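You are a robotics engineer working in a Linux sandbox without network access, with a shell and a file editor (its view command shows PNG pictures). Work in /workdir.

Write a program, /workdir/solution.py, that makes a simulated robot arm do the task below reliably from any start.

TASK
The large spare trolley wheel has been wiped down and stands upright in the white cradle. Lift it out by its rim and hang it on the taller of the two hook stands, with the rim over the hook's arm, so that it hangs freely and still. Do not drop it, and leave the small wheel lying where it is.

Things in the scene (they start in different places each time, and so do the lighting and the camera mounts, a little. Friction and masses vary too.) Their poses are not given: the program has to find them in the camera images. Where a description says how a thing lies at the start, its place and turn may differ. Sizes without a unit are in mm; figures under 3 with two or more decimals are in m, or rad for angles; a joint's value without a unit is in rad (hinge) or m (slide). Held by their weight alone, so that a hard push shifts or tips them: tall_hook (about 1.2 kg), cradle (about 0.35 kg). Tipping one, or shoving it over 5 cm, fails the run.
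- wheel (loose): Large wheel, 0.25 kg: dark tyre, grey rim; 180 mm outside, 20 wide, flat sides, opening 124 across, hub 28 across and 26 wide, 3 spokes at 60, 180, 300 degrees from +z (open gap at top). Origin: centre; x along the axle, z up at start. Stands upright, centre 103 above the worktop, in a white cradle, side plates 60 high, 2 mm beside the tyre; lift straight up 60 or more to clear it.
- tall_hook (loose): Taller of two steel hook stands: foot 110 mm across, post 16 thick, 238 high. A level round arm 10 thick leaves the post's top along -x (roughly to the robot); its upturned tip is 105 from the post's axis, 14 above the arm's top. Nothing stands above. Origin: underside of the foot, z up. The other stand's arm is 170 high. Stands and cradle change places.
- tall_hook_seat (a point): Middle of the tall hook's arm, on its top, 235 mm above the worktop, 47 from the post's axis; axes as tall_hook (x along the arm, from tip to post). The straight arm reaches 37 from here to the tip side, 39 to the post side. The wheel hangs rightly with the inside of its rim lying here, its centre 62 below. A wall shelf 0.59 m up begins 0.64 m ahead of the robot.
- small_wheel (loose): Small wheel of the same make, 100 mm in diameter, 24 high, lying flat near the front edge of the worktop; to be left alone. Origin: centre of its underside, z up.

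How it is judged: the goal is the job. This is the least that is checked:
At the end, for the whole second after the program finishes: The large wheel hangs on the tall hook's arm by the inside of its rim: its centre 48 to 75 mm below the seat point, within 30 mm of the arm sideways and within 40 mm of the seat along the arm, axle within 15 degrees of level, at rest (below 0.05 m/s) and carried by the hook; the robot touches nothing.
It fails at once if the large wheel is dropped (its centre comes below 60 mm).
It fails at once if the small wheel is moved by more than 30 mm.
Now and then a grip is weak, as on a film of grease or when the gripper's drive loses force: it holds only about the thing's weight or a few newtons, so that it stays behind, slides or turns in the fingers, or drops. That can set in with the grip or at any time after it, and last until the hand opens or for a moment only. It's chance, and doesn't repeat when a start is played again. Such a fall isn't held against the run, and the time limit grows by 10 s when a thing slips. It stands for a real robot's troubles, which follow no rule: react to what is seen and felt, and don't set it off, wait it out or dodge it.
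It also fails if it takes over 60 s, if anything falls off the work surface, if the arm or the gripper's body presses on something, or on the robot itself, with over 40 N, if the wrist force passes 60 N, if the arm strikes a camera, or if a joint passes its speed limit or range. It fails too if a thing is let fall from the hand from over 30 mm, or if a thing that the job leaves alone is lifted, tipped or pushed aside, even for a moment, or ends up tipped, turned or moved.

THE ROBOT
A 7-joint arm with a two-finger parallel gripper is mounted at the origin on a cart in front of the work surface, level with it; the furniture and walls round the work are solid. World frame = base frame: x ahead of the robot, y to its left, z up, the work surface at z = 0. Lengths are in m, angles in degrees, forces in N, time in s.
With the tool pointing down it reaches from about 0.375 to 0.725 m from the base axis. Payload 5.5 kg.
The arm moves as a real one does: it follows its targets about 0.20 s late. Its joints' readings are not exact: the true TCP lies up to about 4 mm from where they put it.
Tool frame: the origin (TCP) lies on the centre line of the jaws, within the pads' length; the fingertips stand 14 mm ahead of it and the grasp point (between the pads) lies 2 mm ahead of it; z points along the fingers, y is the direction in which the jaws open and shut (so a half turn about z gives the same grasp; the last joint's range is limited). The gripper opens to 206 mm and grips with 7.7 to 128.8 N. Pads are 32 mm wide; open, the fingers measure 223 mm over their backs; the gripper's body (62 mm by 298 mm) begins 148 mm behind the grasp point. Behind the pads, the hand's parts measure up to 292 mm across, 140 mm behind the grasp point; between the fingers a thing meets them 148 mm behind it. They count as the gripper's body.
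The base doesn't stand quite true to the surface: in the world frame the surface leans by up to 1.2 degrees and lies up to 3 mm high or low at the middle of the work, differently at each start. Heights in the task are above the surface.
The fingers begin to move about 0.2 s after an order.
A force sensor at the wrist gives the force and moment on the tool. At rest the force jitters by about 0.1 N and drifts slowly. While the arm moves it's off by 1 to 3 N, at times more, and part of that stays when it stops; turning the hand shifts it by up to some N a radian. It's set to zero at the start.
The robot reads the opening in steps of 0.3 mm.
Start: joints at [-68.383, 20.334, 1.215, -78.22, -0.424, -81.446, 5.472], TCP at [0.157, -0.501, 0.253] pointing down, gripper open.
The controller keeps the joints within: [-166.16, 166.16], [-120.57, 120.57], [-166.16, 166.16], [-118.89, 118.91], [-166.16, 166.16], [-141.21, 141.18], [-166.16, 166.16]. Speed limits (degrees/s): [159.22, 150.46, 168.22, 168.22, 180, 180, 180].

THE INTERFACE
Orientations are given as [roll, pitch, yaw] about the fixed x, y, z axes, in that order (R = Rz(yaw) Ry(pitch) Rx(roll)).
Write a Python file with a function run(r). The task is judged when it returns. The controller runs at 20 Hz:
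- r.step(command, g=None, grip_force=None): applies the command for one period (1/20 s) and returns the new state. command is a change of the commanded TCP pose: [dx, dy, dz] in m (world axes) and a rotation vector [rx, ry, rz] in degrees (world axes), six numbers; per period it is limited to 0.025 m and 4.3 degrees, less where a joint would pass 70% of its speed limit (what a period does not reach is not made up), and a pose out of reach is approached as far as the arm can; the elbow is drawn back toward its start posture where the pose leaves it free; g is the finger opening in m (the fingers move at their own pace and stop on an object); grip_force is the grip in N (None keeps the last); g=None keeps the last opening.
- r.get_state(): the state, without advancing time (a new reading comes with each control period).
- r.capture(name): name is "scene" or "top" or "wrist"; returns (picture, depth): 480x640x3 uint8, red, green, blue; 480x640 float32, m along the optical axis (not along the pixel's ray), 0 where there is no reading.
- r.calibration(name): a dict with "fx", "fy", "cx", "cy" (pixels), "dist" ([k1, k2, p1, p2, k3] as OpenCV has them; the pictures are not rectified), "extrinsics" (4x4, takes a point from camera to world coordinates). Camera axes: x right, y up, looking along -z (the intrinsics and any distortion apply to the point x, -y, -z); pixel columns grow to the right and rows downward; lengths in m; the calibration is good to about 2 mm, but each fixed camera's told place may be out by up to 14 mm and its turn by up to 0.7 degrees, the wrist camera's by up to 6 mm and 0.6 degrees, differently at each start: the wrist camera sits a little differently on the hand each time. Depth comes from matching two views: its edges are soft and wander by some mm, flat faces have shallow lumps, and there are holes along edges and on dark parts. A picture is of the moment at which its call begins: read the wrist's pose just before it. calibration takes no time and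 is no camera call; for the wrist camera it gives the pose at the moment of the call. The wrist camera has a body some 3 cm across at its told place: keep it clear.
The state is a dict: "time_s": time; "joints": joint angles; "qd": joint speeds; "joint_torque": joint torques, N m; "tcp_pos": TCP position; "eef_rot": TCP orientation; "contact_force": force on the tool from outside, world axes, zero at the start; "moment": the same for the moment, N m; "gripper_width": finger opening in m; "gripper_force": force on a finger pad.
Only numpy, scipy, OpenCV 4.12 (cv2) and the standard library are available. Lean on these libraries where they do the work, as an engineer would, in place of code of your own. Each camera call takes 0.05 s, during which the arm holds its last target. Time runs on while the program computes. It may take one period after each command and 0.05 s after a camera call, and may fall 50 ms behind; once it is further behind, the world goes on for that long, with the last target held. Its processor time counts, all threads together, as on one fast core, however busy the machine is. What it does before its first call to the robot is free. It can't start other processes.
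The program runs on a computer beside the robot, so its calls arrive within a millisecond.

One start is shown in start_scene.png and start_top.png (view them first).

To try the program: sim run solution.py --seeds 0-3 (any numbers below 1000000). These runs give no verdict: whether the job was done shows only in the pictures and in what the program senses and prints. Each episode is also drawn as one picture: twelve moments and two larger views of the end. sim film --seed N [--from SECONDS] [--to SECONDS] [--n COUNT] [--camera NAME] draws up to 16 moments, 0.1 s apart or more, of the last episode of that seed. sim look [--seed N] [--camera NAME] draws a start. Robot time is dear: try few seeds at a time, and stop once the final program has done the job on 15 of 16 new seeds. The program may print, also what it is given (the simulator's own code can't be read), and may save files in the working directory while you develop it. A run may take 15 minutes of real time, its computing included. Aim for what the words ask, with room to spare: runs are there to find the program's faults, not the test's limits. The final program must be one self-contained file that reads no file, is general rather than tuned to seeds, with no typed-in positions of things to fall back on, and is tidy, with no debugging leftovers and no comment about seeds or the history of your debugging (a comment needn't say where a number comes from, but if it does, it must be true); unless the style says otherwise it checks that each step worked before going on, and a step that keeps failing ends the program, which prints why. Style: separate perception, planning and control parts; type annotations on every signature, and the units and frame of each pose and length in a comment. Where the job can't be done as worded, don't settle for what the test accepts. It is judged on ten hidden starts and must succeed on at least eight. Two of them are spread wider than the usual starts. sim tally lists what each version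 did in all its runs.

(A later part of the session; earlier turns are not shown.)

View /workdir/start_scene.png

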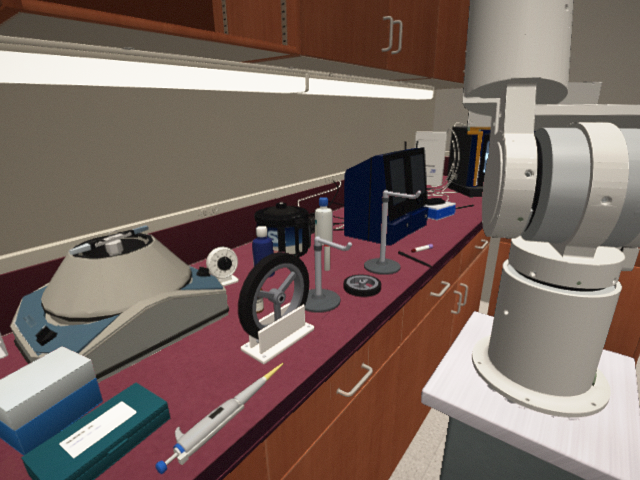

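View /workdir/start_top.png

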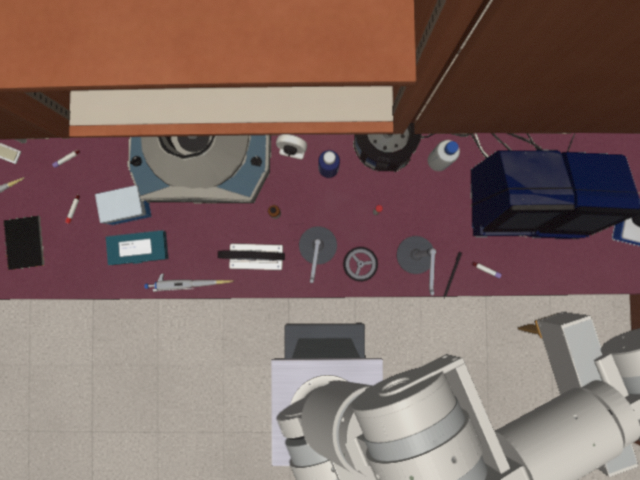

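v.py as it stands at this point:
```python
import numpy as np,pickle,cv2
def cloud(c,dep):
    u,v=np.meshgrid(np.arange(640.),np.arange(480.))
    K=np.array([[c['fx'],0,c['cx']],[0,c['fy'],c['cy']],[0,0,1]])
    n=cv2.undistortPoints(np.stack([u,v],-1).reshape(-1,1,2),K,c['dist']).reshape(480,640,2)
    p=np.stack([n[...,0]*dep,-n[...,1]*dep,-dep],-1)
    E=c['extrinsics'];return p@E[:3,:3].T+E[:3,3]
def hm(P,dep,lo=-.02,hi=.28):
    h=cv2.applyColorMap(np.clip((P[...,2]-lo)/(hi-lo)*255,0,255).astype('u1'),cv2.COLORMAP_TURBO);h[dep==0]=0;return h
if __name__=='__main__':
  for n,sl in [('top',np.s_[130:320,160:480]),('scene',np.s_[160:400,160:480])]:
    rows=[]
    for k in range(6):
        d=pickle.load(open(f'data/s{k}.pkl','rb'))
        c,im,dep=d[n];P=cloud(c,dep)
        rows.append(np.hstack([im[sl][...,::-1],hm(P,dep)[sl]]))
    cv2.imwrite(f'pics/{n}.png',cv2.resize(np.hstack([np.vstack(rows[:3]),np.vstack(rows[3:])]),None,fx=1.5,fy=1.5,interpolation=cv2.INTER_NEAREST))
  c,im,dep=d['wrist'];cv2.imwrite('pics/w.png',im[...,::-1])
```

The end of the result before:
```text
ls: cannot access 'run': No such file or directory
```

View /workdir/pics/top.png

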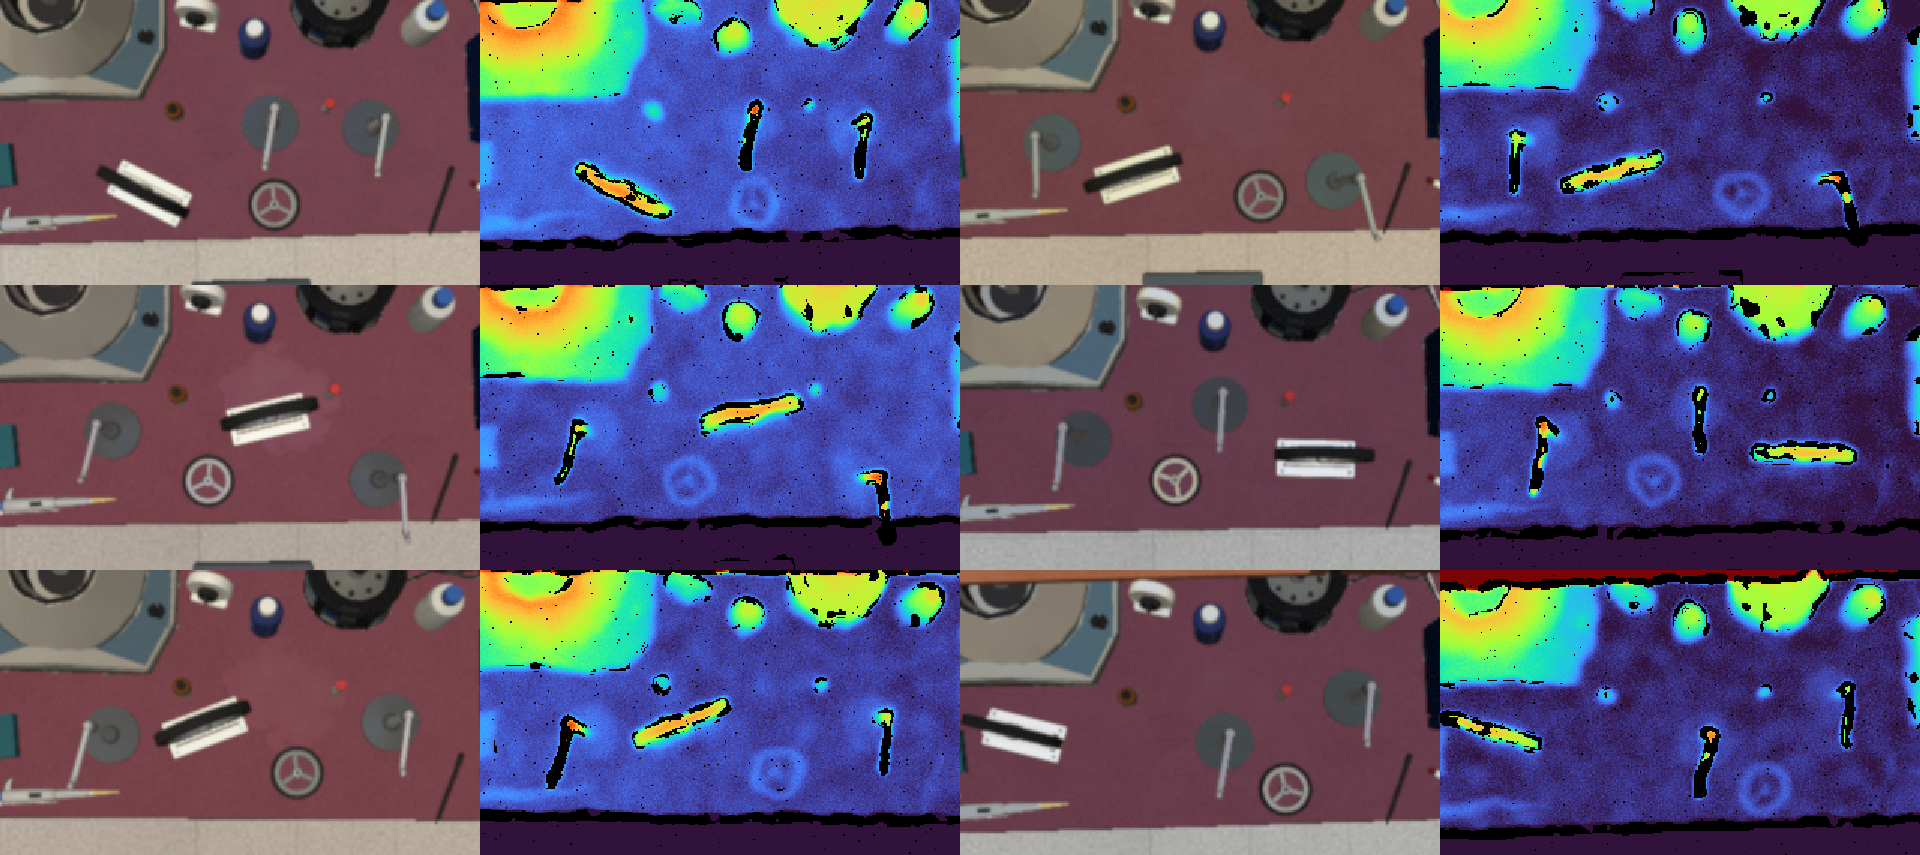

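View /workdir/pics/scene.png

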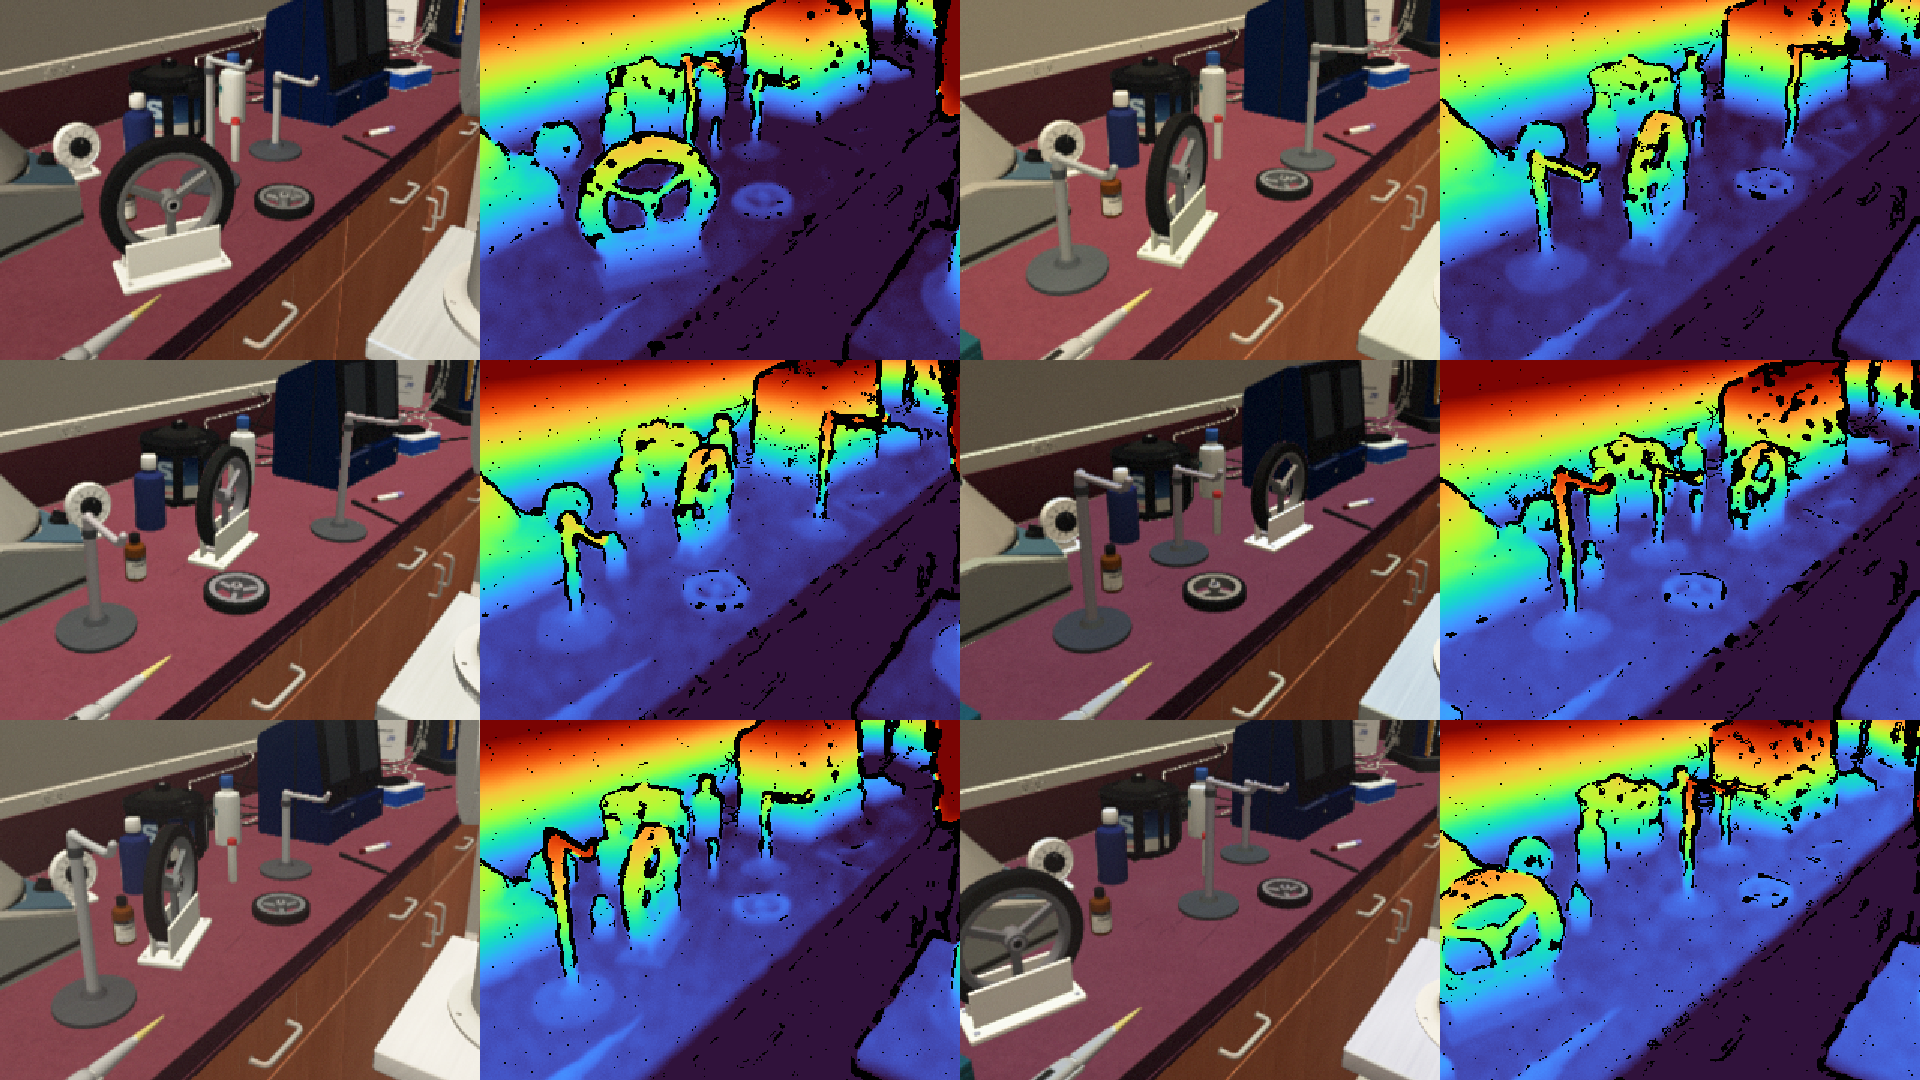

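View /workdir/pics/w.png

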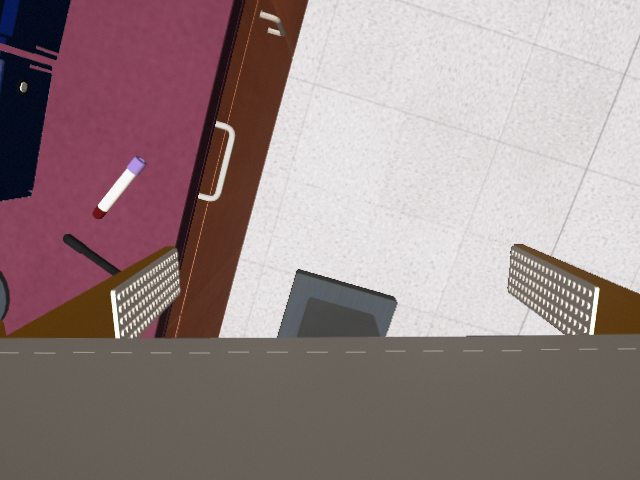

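```bash
cd /workdir; cat > v2.py <<'E'
from v import *
def plane(P,dep):
    p=P[dep>0][::7]; p=p[(abs(p[:,2])<.05)&(p[:,0]>.3)&(p[:,0]<.75)&(abs(p[:,1])<.5)]
    A=np.c_[p[:,:2],np.ones(len(p))];c=np.array([0,0,np.median(p[:,2])])
    for t in [.02,.012,.008,.005,.005]:
        m=abs(A@c-p[:,2])<t;c=np.linalg.lstsq(A[m],p[m,2],rcond=None)[0]
    return c
rows=[]
for k in range(6):
    d=pickle.load(open(f'data/s{k}.pkl','rb'));row=[]
    for n in ['top','scene']:
        c,im,dep=d[n];P=cloud(c,dep);pl=plane(P,dep);print(k,n,pl.round(4),pl@[.5,0,1])
        p=P[dep>0];h=p[:,2]-p[:,:2]@pl[:2]-pl[2]
        H=np.full((150,300),-1.);i=((.85-p[:,0])/.004).astype(int);j=((.6-p[:,1])/.004).astype(int)
        m=(i>=0)&(i<150)&(j>=0)&(j<300)&(h<.45);np.maximum.at(H,(i[m],j[m]),h[m])
        o=cv2.applyColorMap(np.clip(H/.28*255,0,255).astype('u1'),cv2.COLORMAP_TURBO);o[H<-.1]=0
        o=cv2.resize(o,None,fx=2,fy=2,interpolation=0)
        for x in np.arange(.3,.85,.1):o[int((.85-x)/.002),::6]=255
        for y in np.arange(-.5,.55,.1):o[::6,int((.6-y)/.002)]=255
        row.append(o)
    rows.append(np.hstack(row))
cv2.imwrite('pics/o.png',np.vstack(rows))
E
python3 v2.py
```

View /workdir/pics/o.png

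```text
0 top [0.0049 0.0198 0.0035] 0.006009125647519984
0 scene [ 0.0056  0.0248 -0.0185] -0.015717441350478607
1 top [ 0.0124 -0.0044 -0.0025] 0.003737553810854755
1 scene [ 0.0256  0.0015 -0.0143] -0.0014362979731254878
2 top [-0.0054  0.0118  0.004 ] 0.0012667740730711954
2 scene [-0.0028  0.021   0.0002] -0.001212389155623223
3 top [-0.0176  0.008  -0.001 ] -0.00978051700619209
3 scene [-0.0142  0.0062 -0.0049] -0.012009488878542487
4 top [-0.0008  0.0178 -0.0085] -0.008840796447167933
4 scene [-0.0008  0.0132  0.0006] 0.00023440580409850184
5 top [-0.0149  0.0004 -0.002 ] -0.00948428936078808
5 scene [-0.0154 -0.0046  0.0137] 0.0059781346405068094
```

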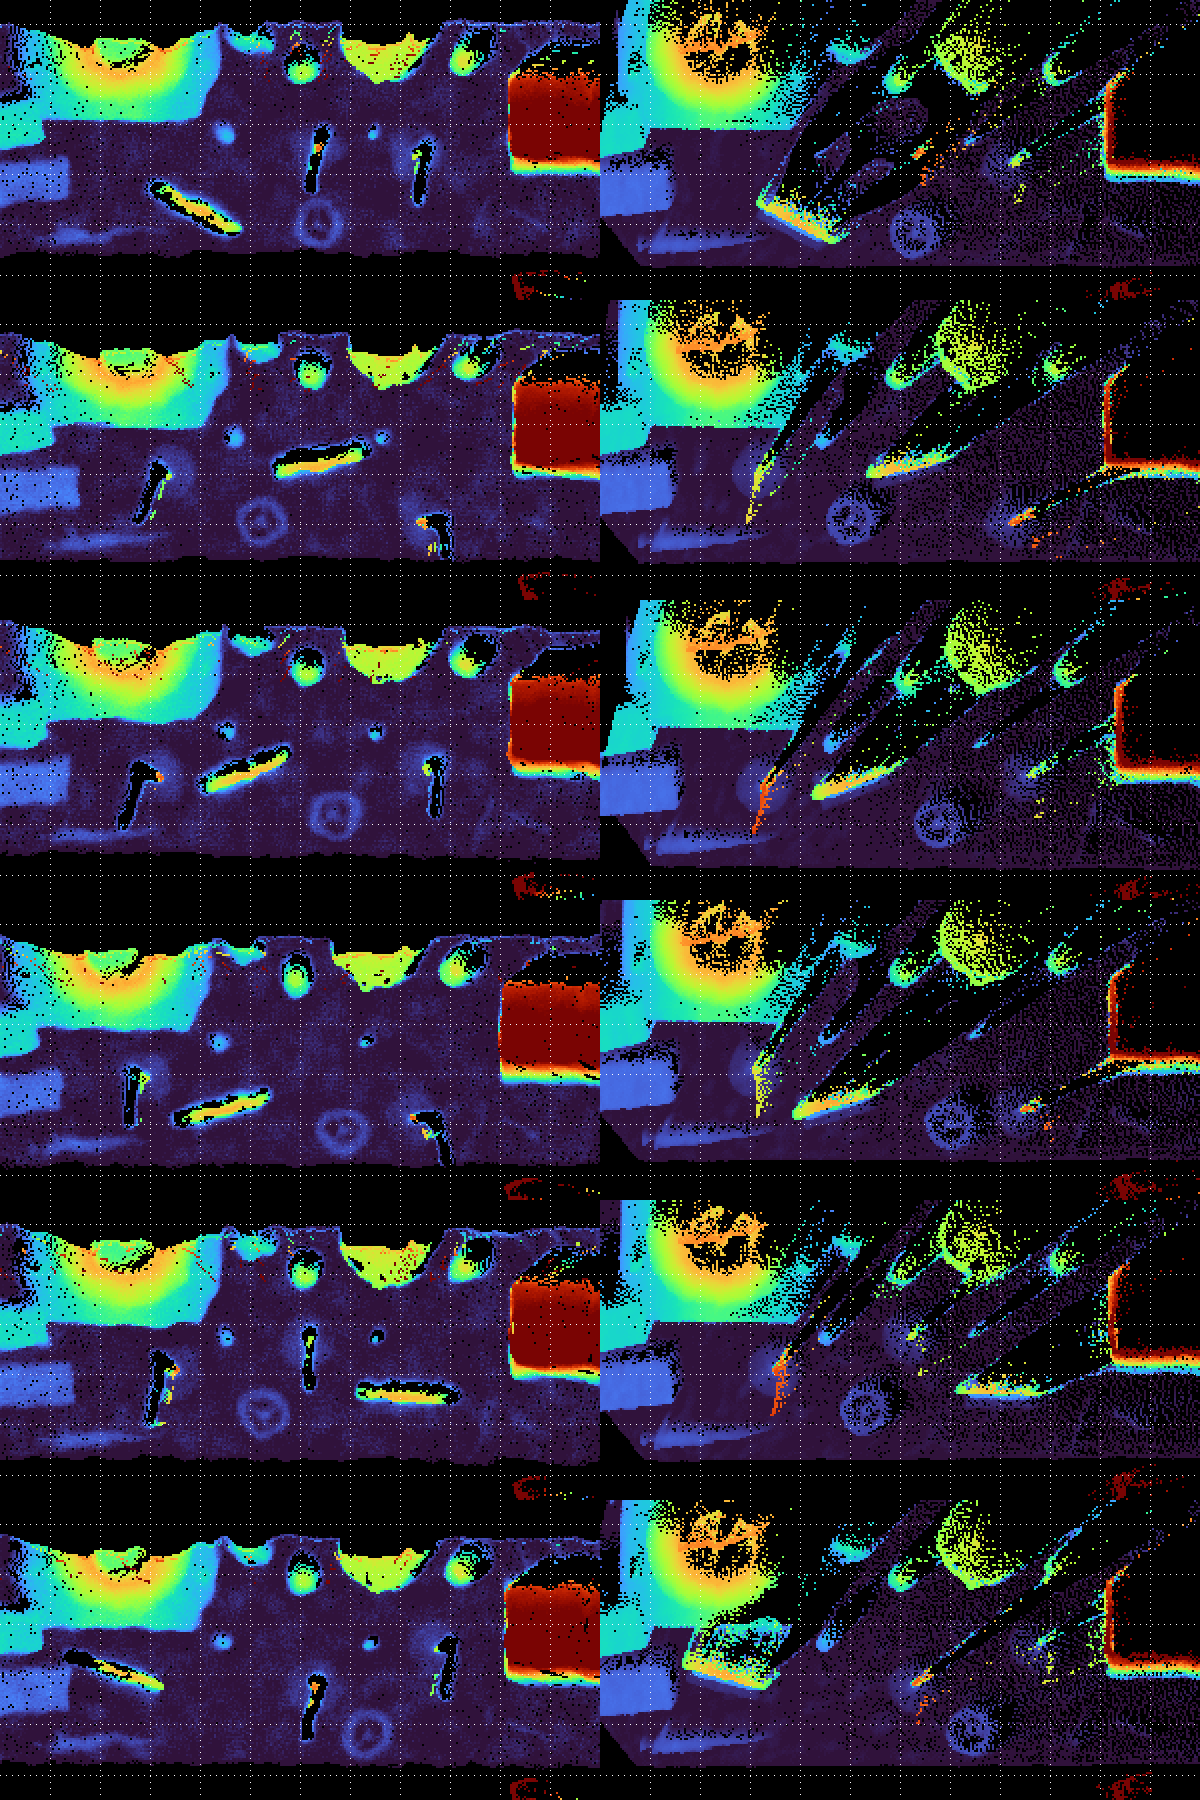

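```bash
cd /workdir; cat > ex.py <<'E'
import numpy as np, pickle
from scipy.spatial.transform import Rotation as Ro
def run(r):
    log=[];shots=[]
    s=r.get_state();p=s['tcp_pos'].copy();yaw=s['eef_rot'][2]
    def go(t,y,v=.012):
        nonlocal p,yaw
        t=np.array(t);n=int(max(np.linalg.norm(t-p)/v,abs(y-yaw)/2.5,6)*1.5)
        u=np.linspace(0,1,n+1);u=3*u*u-2*u**3
        for a in np.diff(u):
            log.append(r.step(np.r_[(t-p)*a,0,0,(y-yaw)*a]))
        p=t;yaw=y
        for i in range(10):log.append(r.step(np.zeros(6)))
        s=log[-1];print(round(s['time_s'],2),t,y,(s['tcp_pos']-t).round(4),s['eef_rot'].round(2),s['joints'].round(0),s['contact_force'].round(2))
    def shot():
        s=r.get_state();c=r.calibration('wrist');shots.append((s,c)+tuple(r.capture('wrist')))
    top=(r.calibration('top'),)+tuple(r.capture('top'))
    go([.3,-.38,.40],-80);shot()
    go([.42,-.25,.40],-90);shot()
    go([.44,0,.40],-90);shot()
    go([.44,-.03,.31],-90);shot()
    go([.43,.2,.31],-90);shot()
    go([.43,.2,.26],-115);shot()
    r.step(np.zeros(6),g=.05)
    for i in range(40):
        log.append(r.step(np.zeros(6)))
    print([round(l['gripper_width'],3) for l in log[-40:]]);shot()
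    r.step(np.zeros(6),g=.02)
    go([.40,.1,.42],-90);shot()
    go([.36,.0,.42],-90)
    go([.33,.0,.33],-90)
    pickle.dump((top,log,shots),open('/workdir/ex.pkl','wb'))
E
sim run ex.py --seeds 0; cat > v3.py <<'E'
from v import *
top,log,shots=pickle.load(open('ex.pkl','rb'))
rows=[np.hstack([im[:345,:,::-1],hm(cloud(c,dep),dep)[:345]]) for s,c,im,dep in shots]
cv2.imwrite('pics/a.png',np.vstack(rows[:4]));cv2.imwrite('pics/b.png',np.vstack(rows[4:]))
E
python3 v3.py
```

View /workdir/pics/a.png

View /workdir/pics/b.png

```text
seed 0: ran (17.5 s)
  peaks (forces smoothed over 0.04 s; joint_speed as a share of its limit): {'wrist_N': 2.69, 'joint_speed': 0.29}
  printed:
    2.0 [ 0.3  -0.38  0.4 ] -80 [0.0006 0.0003 0.0016] [-1.7989e+02 -1.2000e-01 -7.9880e+01] [ -51.   14.    7.  -63.   -2. -103.   35.] [ 0.5  -0.04 -0.16]
    3.65 [ 0.42 -0.25  0.4 ] -90 [ 0.0005 -0.0002  0.0004] [-1.800e+02 -1.000e-02 -8.989e+01] [ -32.   14.   10.  -63.   -3. -103.   67.] [ 1.1  -0.22 -0.26]
    5.75 [0.44 0.   0.4 ] -90 [-0.0004 -0.0015  0.0012] [-1.7991e+02 -9.0000e-02 -9.0110e+01] [  -4.    7.   12.  -72.   -2. -101.   98.] [ 1.39 -1.11  0.2 ]
    6.85 [ 0.44 -0.03  0.31] -90 [0.0013 0.0001 0.0017] [-1.7983e+02  1.0000e-02 -8.9970e+01] [ -2.   8.   5. -85.  -1. -87.  93.] [ 1.27 -0.23  0.06]
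    8.8 [0.43 0.2  0.31] -90 [ 0.0003 -0.0011  0.0004] [-1.7997e+02 -2.0000e-02 -9.0110e+01] [ 22.  11.  10. -81.  -2. -88. 123.] [ 1.4  -0.53 -0.15]
    10.1 [0.43 0.2  0.26] -115 [ 0.0005 -0.0006  0.0012] [-179.95    0.   -114.96] [ 28.  13.   3. -86.  -1. -80. 146.] [ 2.68 -1.71  0.25]
    [0.206, 0.206, 0.206, 0.2, 0.19, 0.178, 0.165, 0.153, 0.14, 0.127, 0.114, 0.102, 0.089, 0.076, 0.063, 0.054, 0.051, 0.051, 0.05, 0.05, 0.05, 0.05, 0.05, 0.05, 0.05, 0.05, 0.05, 0.05, 0.05, 0.05, 0.05, 0.05, 0.05, 0.05, 0.05, 0.05, 0.05, 0.05, 0.05, 0.05]
    13.95 [0.4  0.1  0.42] -90 [-0.0004 -0.0003 -0.0006] [ 1.7989e+02 -3.0000e-02 -9.0010e+01] [  21.    7.   -0.  -69.    0. -104.  111.] [ 0.8  -0.23 -0.02]
    15.15 [0.36 0.   0.42] -90 [-0.0002 -0.0008  0.0003] [ 1.7994e+02  1.0000e-02 -9.0110e+01] [  13.    2.   -6.  -75.    0. -103.   97.] [ 0.75 -0.47 -0.05]
    16.2 [0.33 0.   0.33] -90 [0.0015 0.0001 0.0015] [-1.7986e+02  7.0000e-02 -9.0010e+01] [ 16.  -3.  -7. -94.  -0. -89.  99.] [ 1.13 -0.42 -0.09]
seed 0 drawn, picture: /workdir/pics/film_7_0.png
1 run
```

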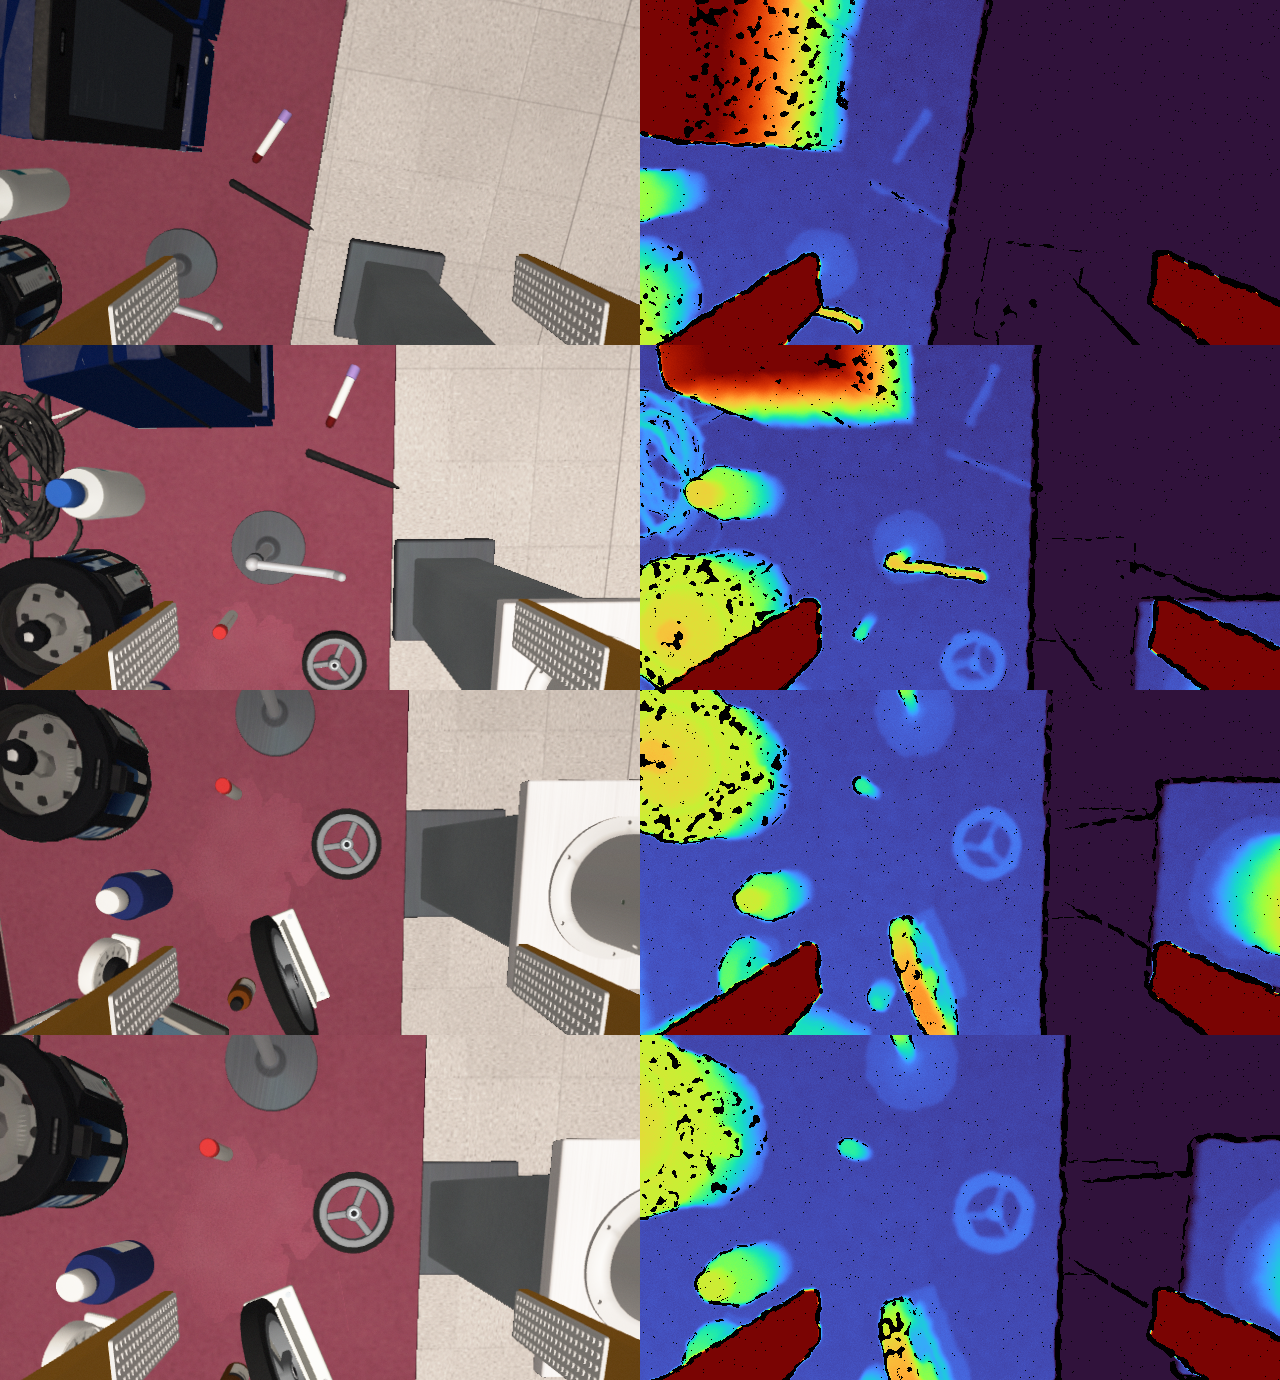

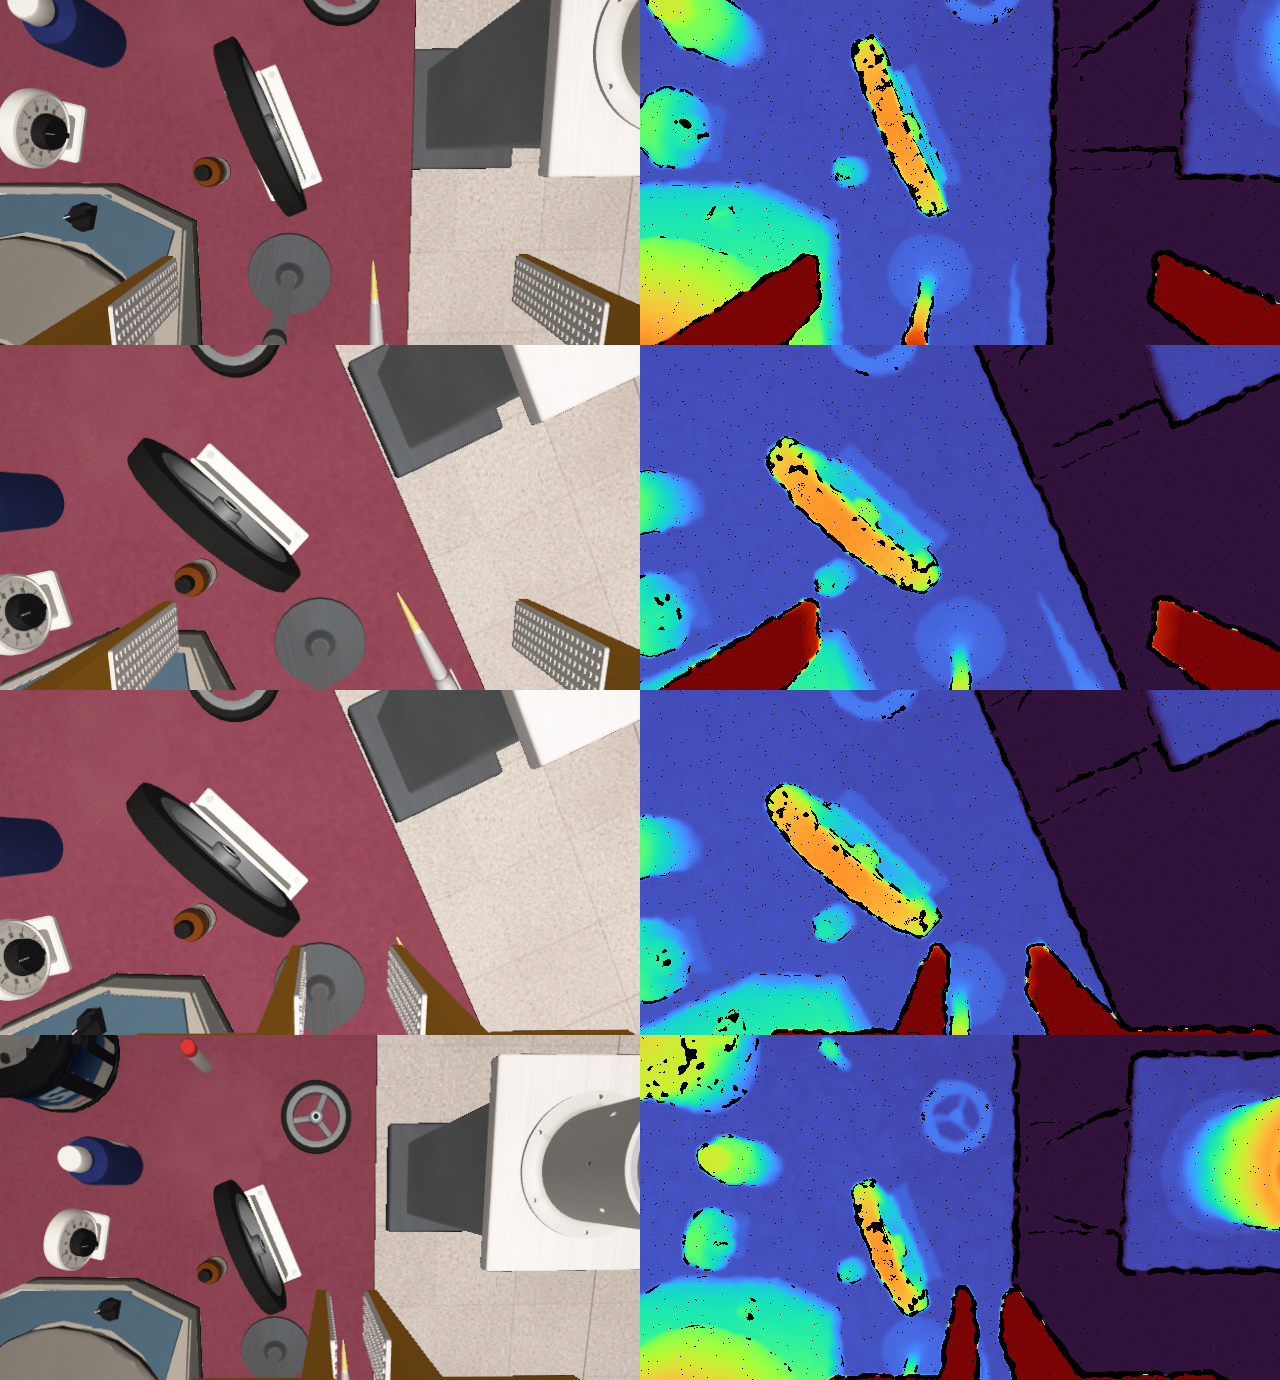

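```bash
cd /workdir; cat > v4.py <<'E'
from v import *
from scipy.spatial.transform import Rotation as Ro
rows=[];crops=[]
for k in range(6):
    d=pickle.load(open(f'data/s{k}.pkl','rb'));s=d['state'];c,im,dep=d['wrist']
    R=Ro.from_euler('xyz',s['eef_rot'],degrees=True).as_matrix()
    T=(cloud(c,dep)-s['tcp_pos'])@R
    print(k,((c['extrinsics'][:3,3]-s['tcp_pos'])@R).round(4),Ro.from_matrix(R.T@c['extrinsics'][:3,:3]).as_euler('xyz',degrees=True).round(2),c['fx'],c['cx'],c['cy'])
    m=(dep>0)&(T[...,2]<.04)&(T[...,2]>-.12);p=T[m];col=im[m][:,::-1]
    o=np.full((400,1500,3),(200,160,120),'u1')
    def pl(a,b,x0,mm):
        i=(b*2500+310).astype(int).clip(0,399);j=(a*2500+x0).astype(int).clip(0,1499);o[i[mm],j[mm]]=col[mm]
        o[310+35,:]=0;o[::4,x0]=0
    pl(p[:,1],p[:,2],400,p[:,0]>-1);pl(p[:,0],p[:,2],950,p[:,1]>0);pl(p[:,0],p[:,2],1250,p[:,1]<0)
    for x in [400-257,400+257,910,990,1210,1290]:o[::3,x]=(0,0,255)
    rows.append(o);crops.append(np.hstack([im[225:345,80:220,::-1],im[225:345,480:620,::-1]]))
cv2.imwrite('pics/a.png',np.vstack(rows[:4]))
cv2.imwrite('pics/b.png',cv2.resize(np.hstack([np.vstack(crops[:3]),np.vstack(crops[3:])]),None,fx=3,fy=3))
E
python3 v4.py
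```

View /workdir/pics/a.png

View /workdir/pics/b.png

View /workdir/pics/film_7_0.png

```text
0 [ 0.0741 -0.0157 -0.2435] [168.32  -0.    89.99] 431.93030291622915 319.2470059783023 237.3965267732478
1 [ 0.0741 -0.0157 -0.2435] [168.32  -0.    89.99] 431.93030291622915 319.2470059783023 237.3965267732478
2 [ 0.0741 -0.0157 -0.2435] [168.32  -0.    89.99] 431.93030291622915 319.2470059783023 237.3965267732478
3 [ 0.0741 -0.0157 -0.2435] [168.32  -0.    89.99] 431.93030291622915 319.2470059783023 237.3965267732478
4 [ 0.0741 -0.0157 -0.2435] [168.32  -0.    89.99] 431.93030291622915 319.2470059783023 237.3965267732478
5 [ 0.0741 -0.0157 -0.2435] [168.32  -0.    89.99] 431.93030291622915 319.2470059783023 237.3965267732478
```

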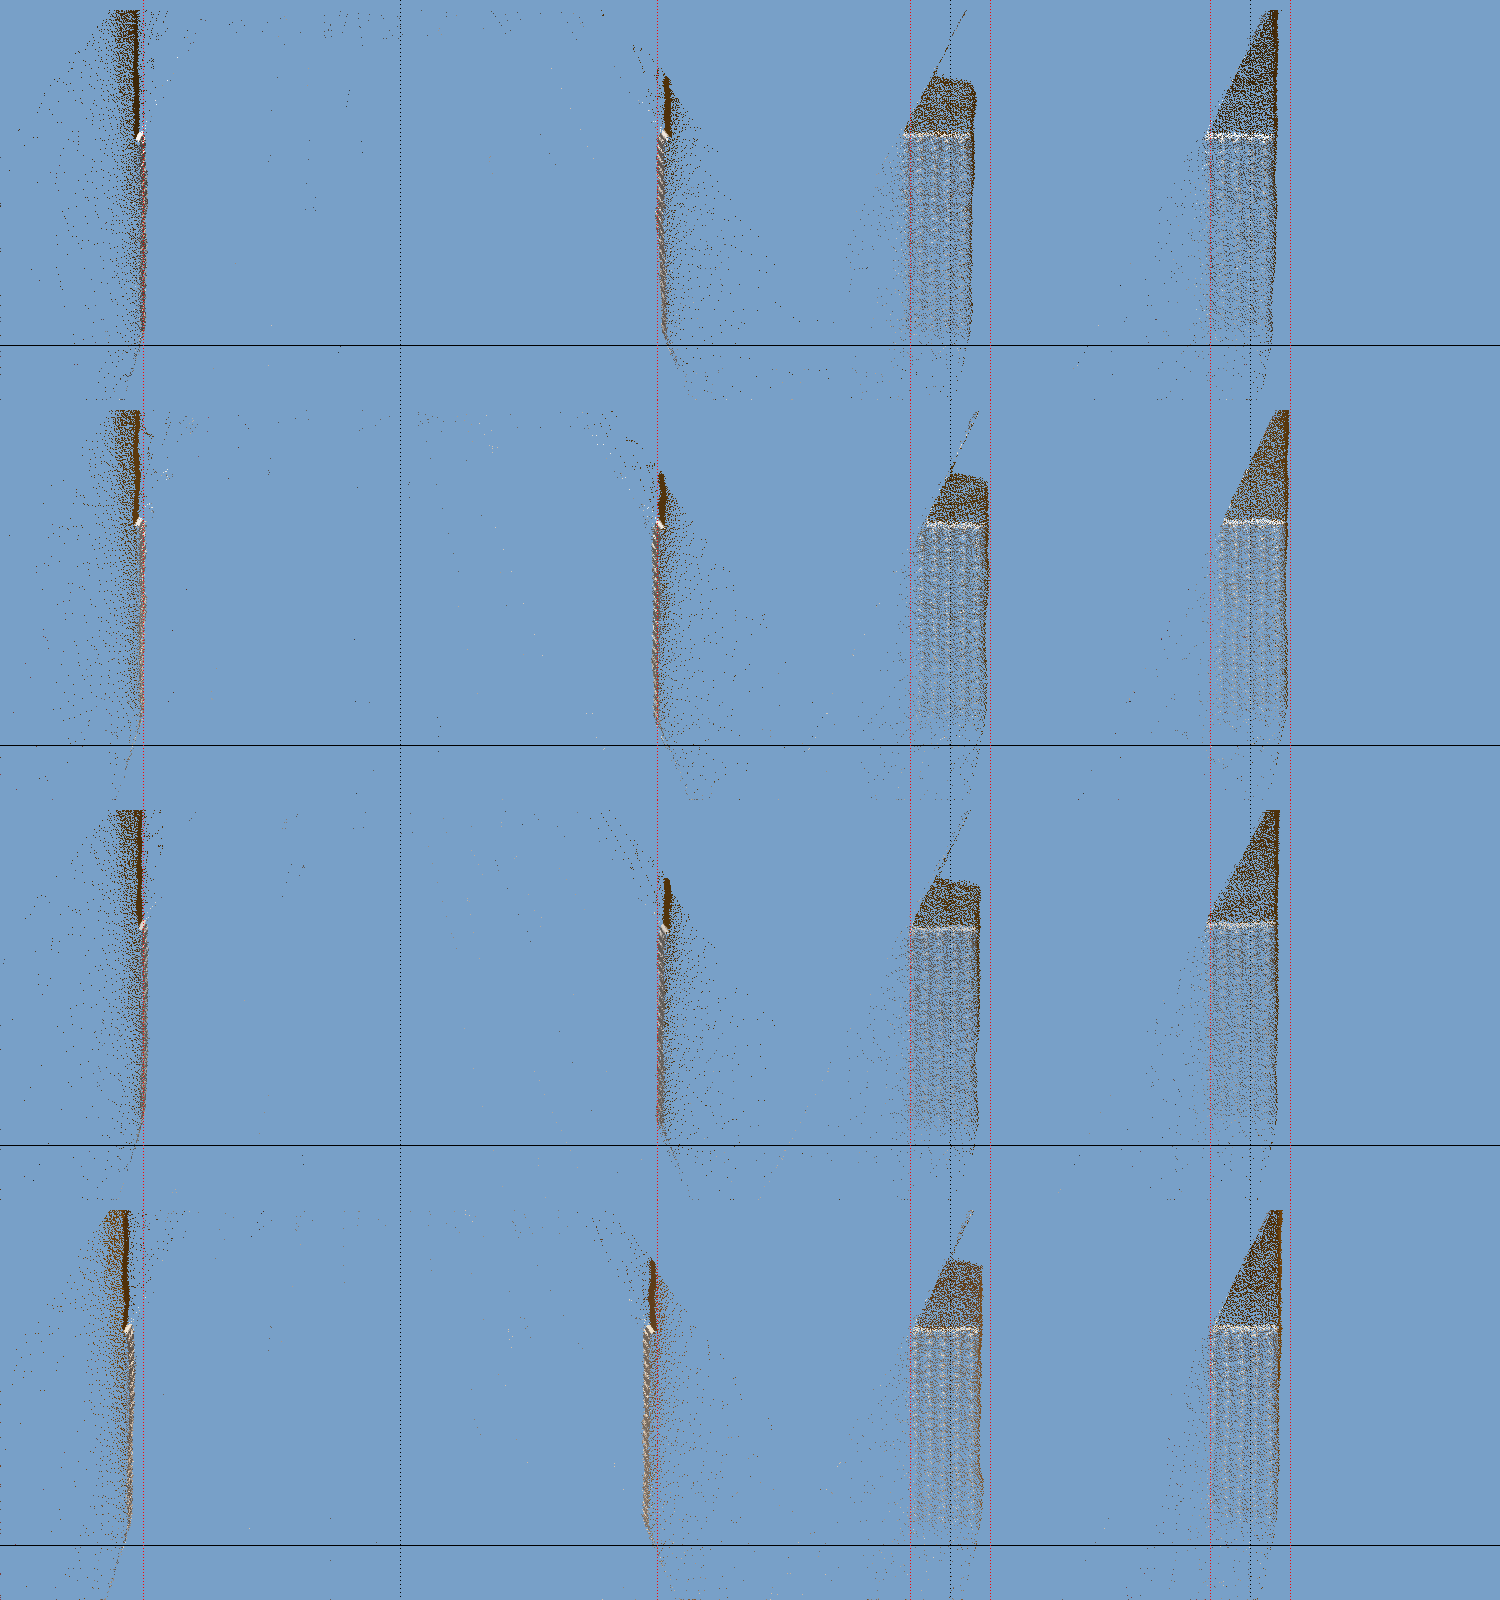

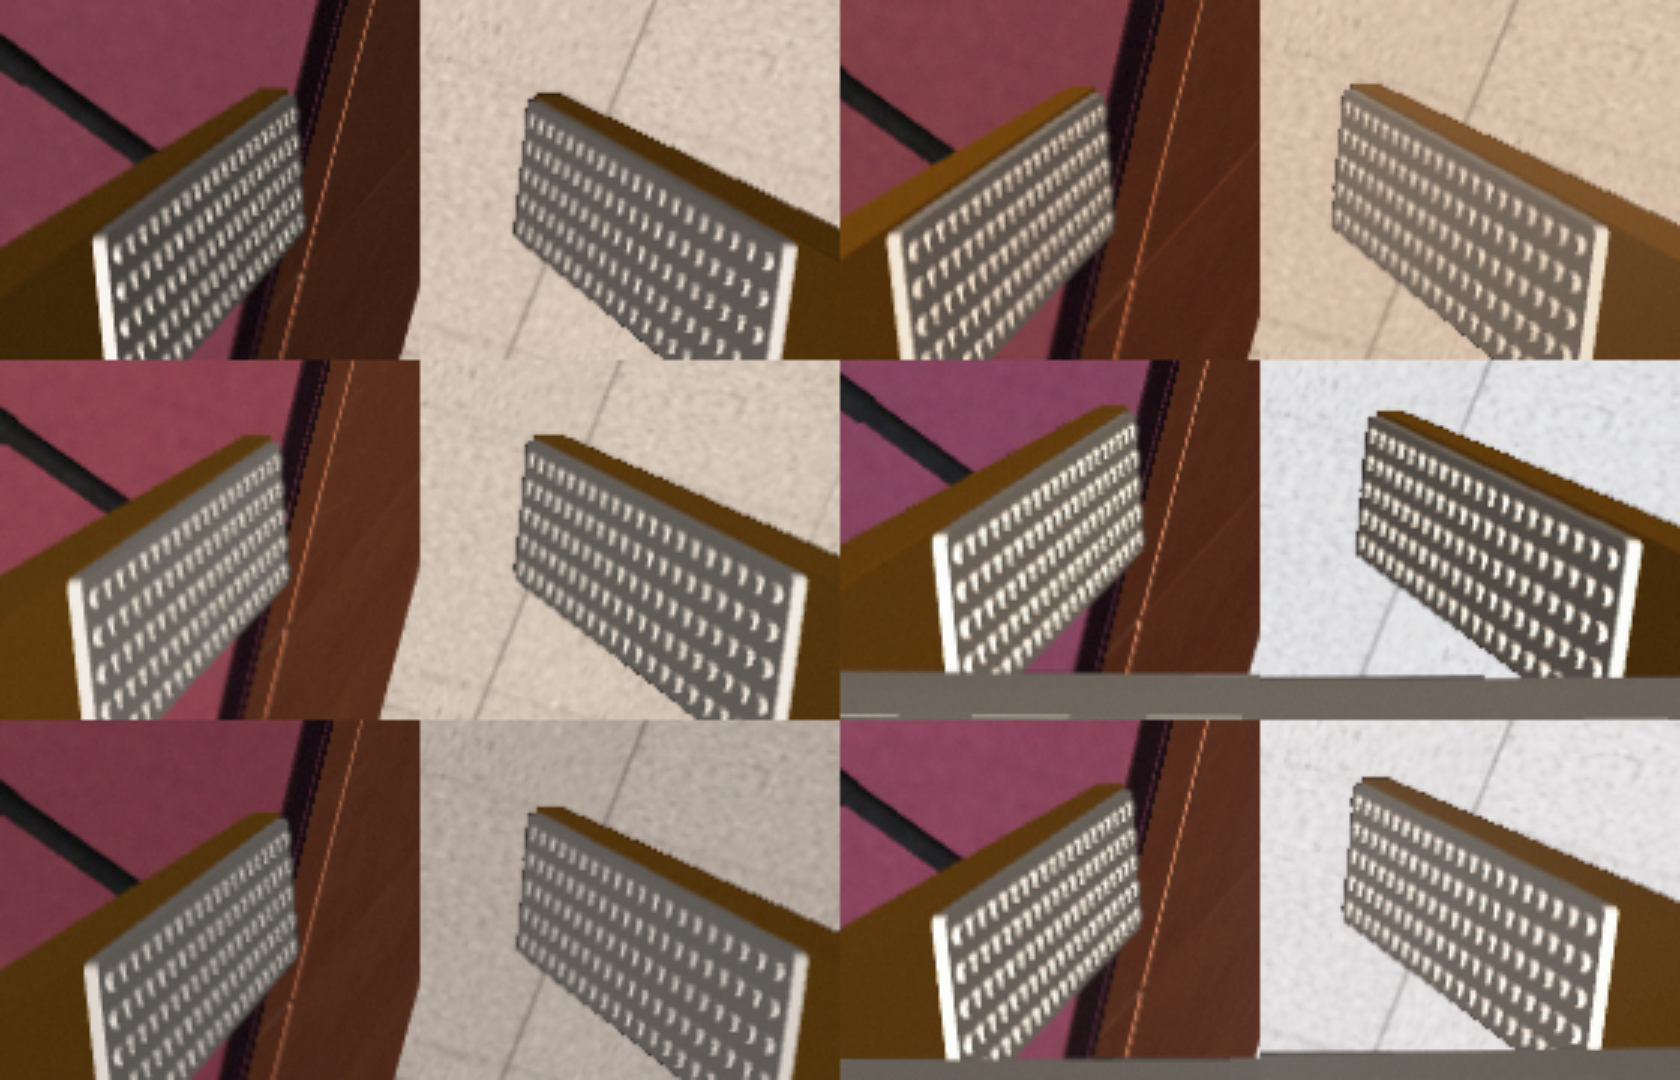

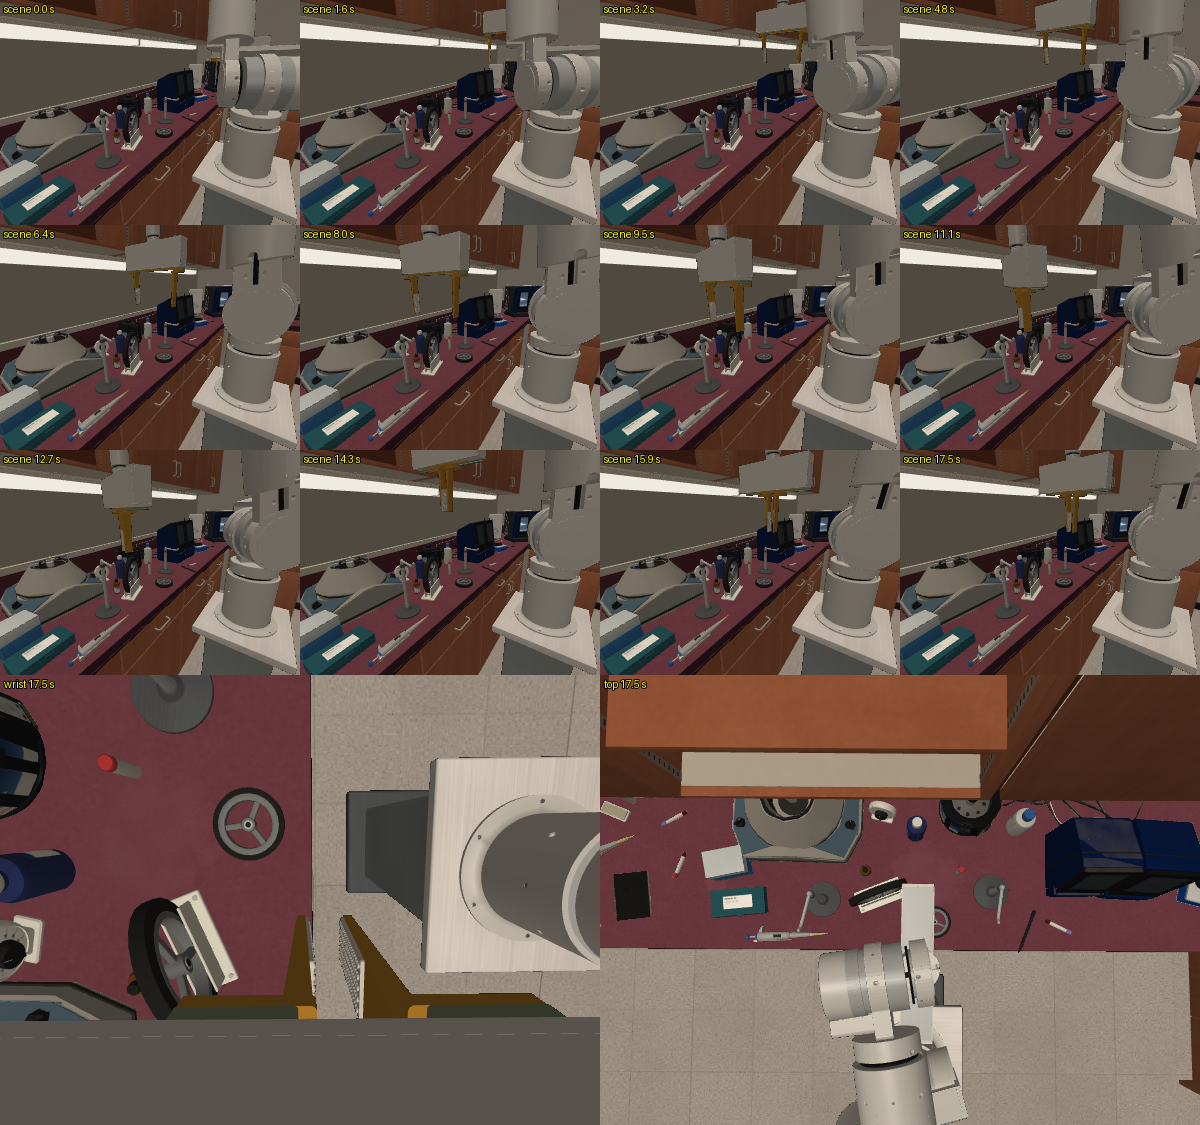

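```bash
cd /workdir; cat > v5.py <<'E'
from v import *
from scipy.spatial.transform import Rotation as Ro
for k in range(6):
    d=pickle.load(open(f'data/s{k}.pkl','rb'));s=d['state'];c,im,dep=d['wrist']
    R=Ro.from_euler('xyz',s['eef_rot'],degrees=True).as_matrix()
    T=(cloud(c,dep)-s['tcp_pos'])@R
    out=[]
    for sg in (1,-1):
        m=(dep>0)&(abs(T[...,1]-sg*.103)<.012)&(abs(T[...,0])<.03)&(T[...,2]>-.085)&(T[...,2]<0);p=T[m];g=im[m].min(1)
        f=p[(p[:,2]>-.055)&(p[:,2]<-.02)]
        y=np.median(f[abs(f[:,0])<.007,1]); x=np.percentile(f[:,0],95)
        rear=p[:,2]<-.062; st=p[rear][g[rear]>.85*np.percentile(g[rear],99)]
        out+=[x,y,np.median(st[:,2]),np.percentile(st[:,0],97),len(st)/1000]
    print((np.array(out)*1000).round(1))
    c,im,dep=d['scene'];P=cloud(c,dep)[dep>0];P=P[(abs(P[:,1])<.4)&(P[:,2]>.4)]
    if k<2:print([(round(x,2),np.percentile(P[abs(P[:,0]-x)<.01,2],2).round(3)) for x in np.arange(.6,.9,.03) if (abs(P[:,0]-x)<.01).sum()>20])
top,log,shots=pickle.load(open('ex.pkl','rb'))
for s,c,im,dep in shots:
    P=cloud(c,dep)[dep>0][::5];p=P[(abs(P[:,2])<.02)&(P[:,0]>.36)];A=np.c_[p[:,:2],np.ones(len(p))];m=np.ones(len(p),bool)
    for t in [.008,.004,.003,.002]:
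        cc=np.linalg.lstsq(A[m],p[m,2],rcond=None)[0];m=abs(A@cc-p[:,2])<t
    print(cc.round(4),(cc@[.5,0,1]).round(4),np.std((A@cc-p[:,2])[m]).round(4))
E
python3 v5.py
```

```text
[   8.5  104.3  -70.     6.6  246.    10.1 -102.3  -69.5    7.3  260. ]
[(np.float64(0.63), np.float64(0.572)), (np.float64(0.66), np.float64(0.566)), (np.float64(0.69), np.float64(0.565)), (np.float64(0.72), np.float64(0.564)), (np.float64(0.75), np.float64(0.567)), (np.float64(0.78), np.float64(0.567)), (np.float64(0.81), np.float64(0.566)), (np.float64(0.84), np.float64(0.513)), (np.float64(0.87), np.float64(0.5)), (np.float64(0.9), np.float64(0.499))]
[  14.1  102.5  -73.7   12.1  281.    14.2 -103.3  -74.9   12.3  307. ]
[(np.float64(0.63), np.float64(0.59)), (np.float64(0.66), np.float64(0.589)), (np.float64(0.69), np.float64(0.59)), (np.float64(0.72), np.float64(0.59)), (np.float64(0.75), np.float64(0.591)), (np.float64(0.78), np.float64(0.591)), (np.float64(0.81), np.float64(0.591)), (np.float64(0.84), np.float64(0.53)), (np.float64(0.87), np.float64(0.524)), (np.float64(0.9), np.float64(0.524))]
[  11.2  104.5  -72.3    9.2  258.    10.8 -101.9  -73.9    8.2  292. ]
[  11.6   98.6  -72.1   10.2  308.    11.3 -107.5  -72.4    9.7  297. ]
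[  17.6  104.5  -69.2   16.3  250.    18.6 -102.2  -69.    17.3  241. ]
[  16.3  102.9  -67.1   14.8  246.    15.1 -103.1  -67.5   13.7  234. ]
[0.0035 0.0148 0.0031] 0.0048 0.001
[0.005  0.0134 0.0012] 0.0037 0.001
[0.0057 0.0112 0.0005] 0.0033 0.001
[0.0055 0.0112 0.0006] 0.0033 0.0009
[ 0.0077  0.0098 -0.0004] 0.0035 0.0009
[0.0086 0.0055 0.0001] 0.0044 0.0009
[0.0086 0.0051 0.0002] 0.0045 0.0009
[0.0069 0.0094 0.0006] 0.004 0.001
```

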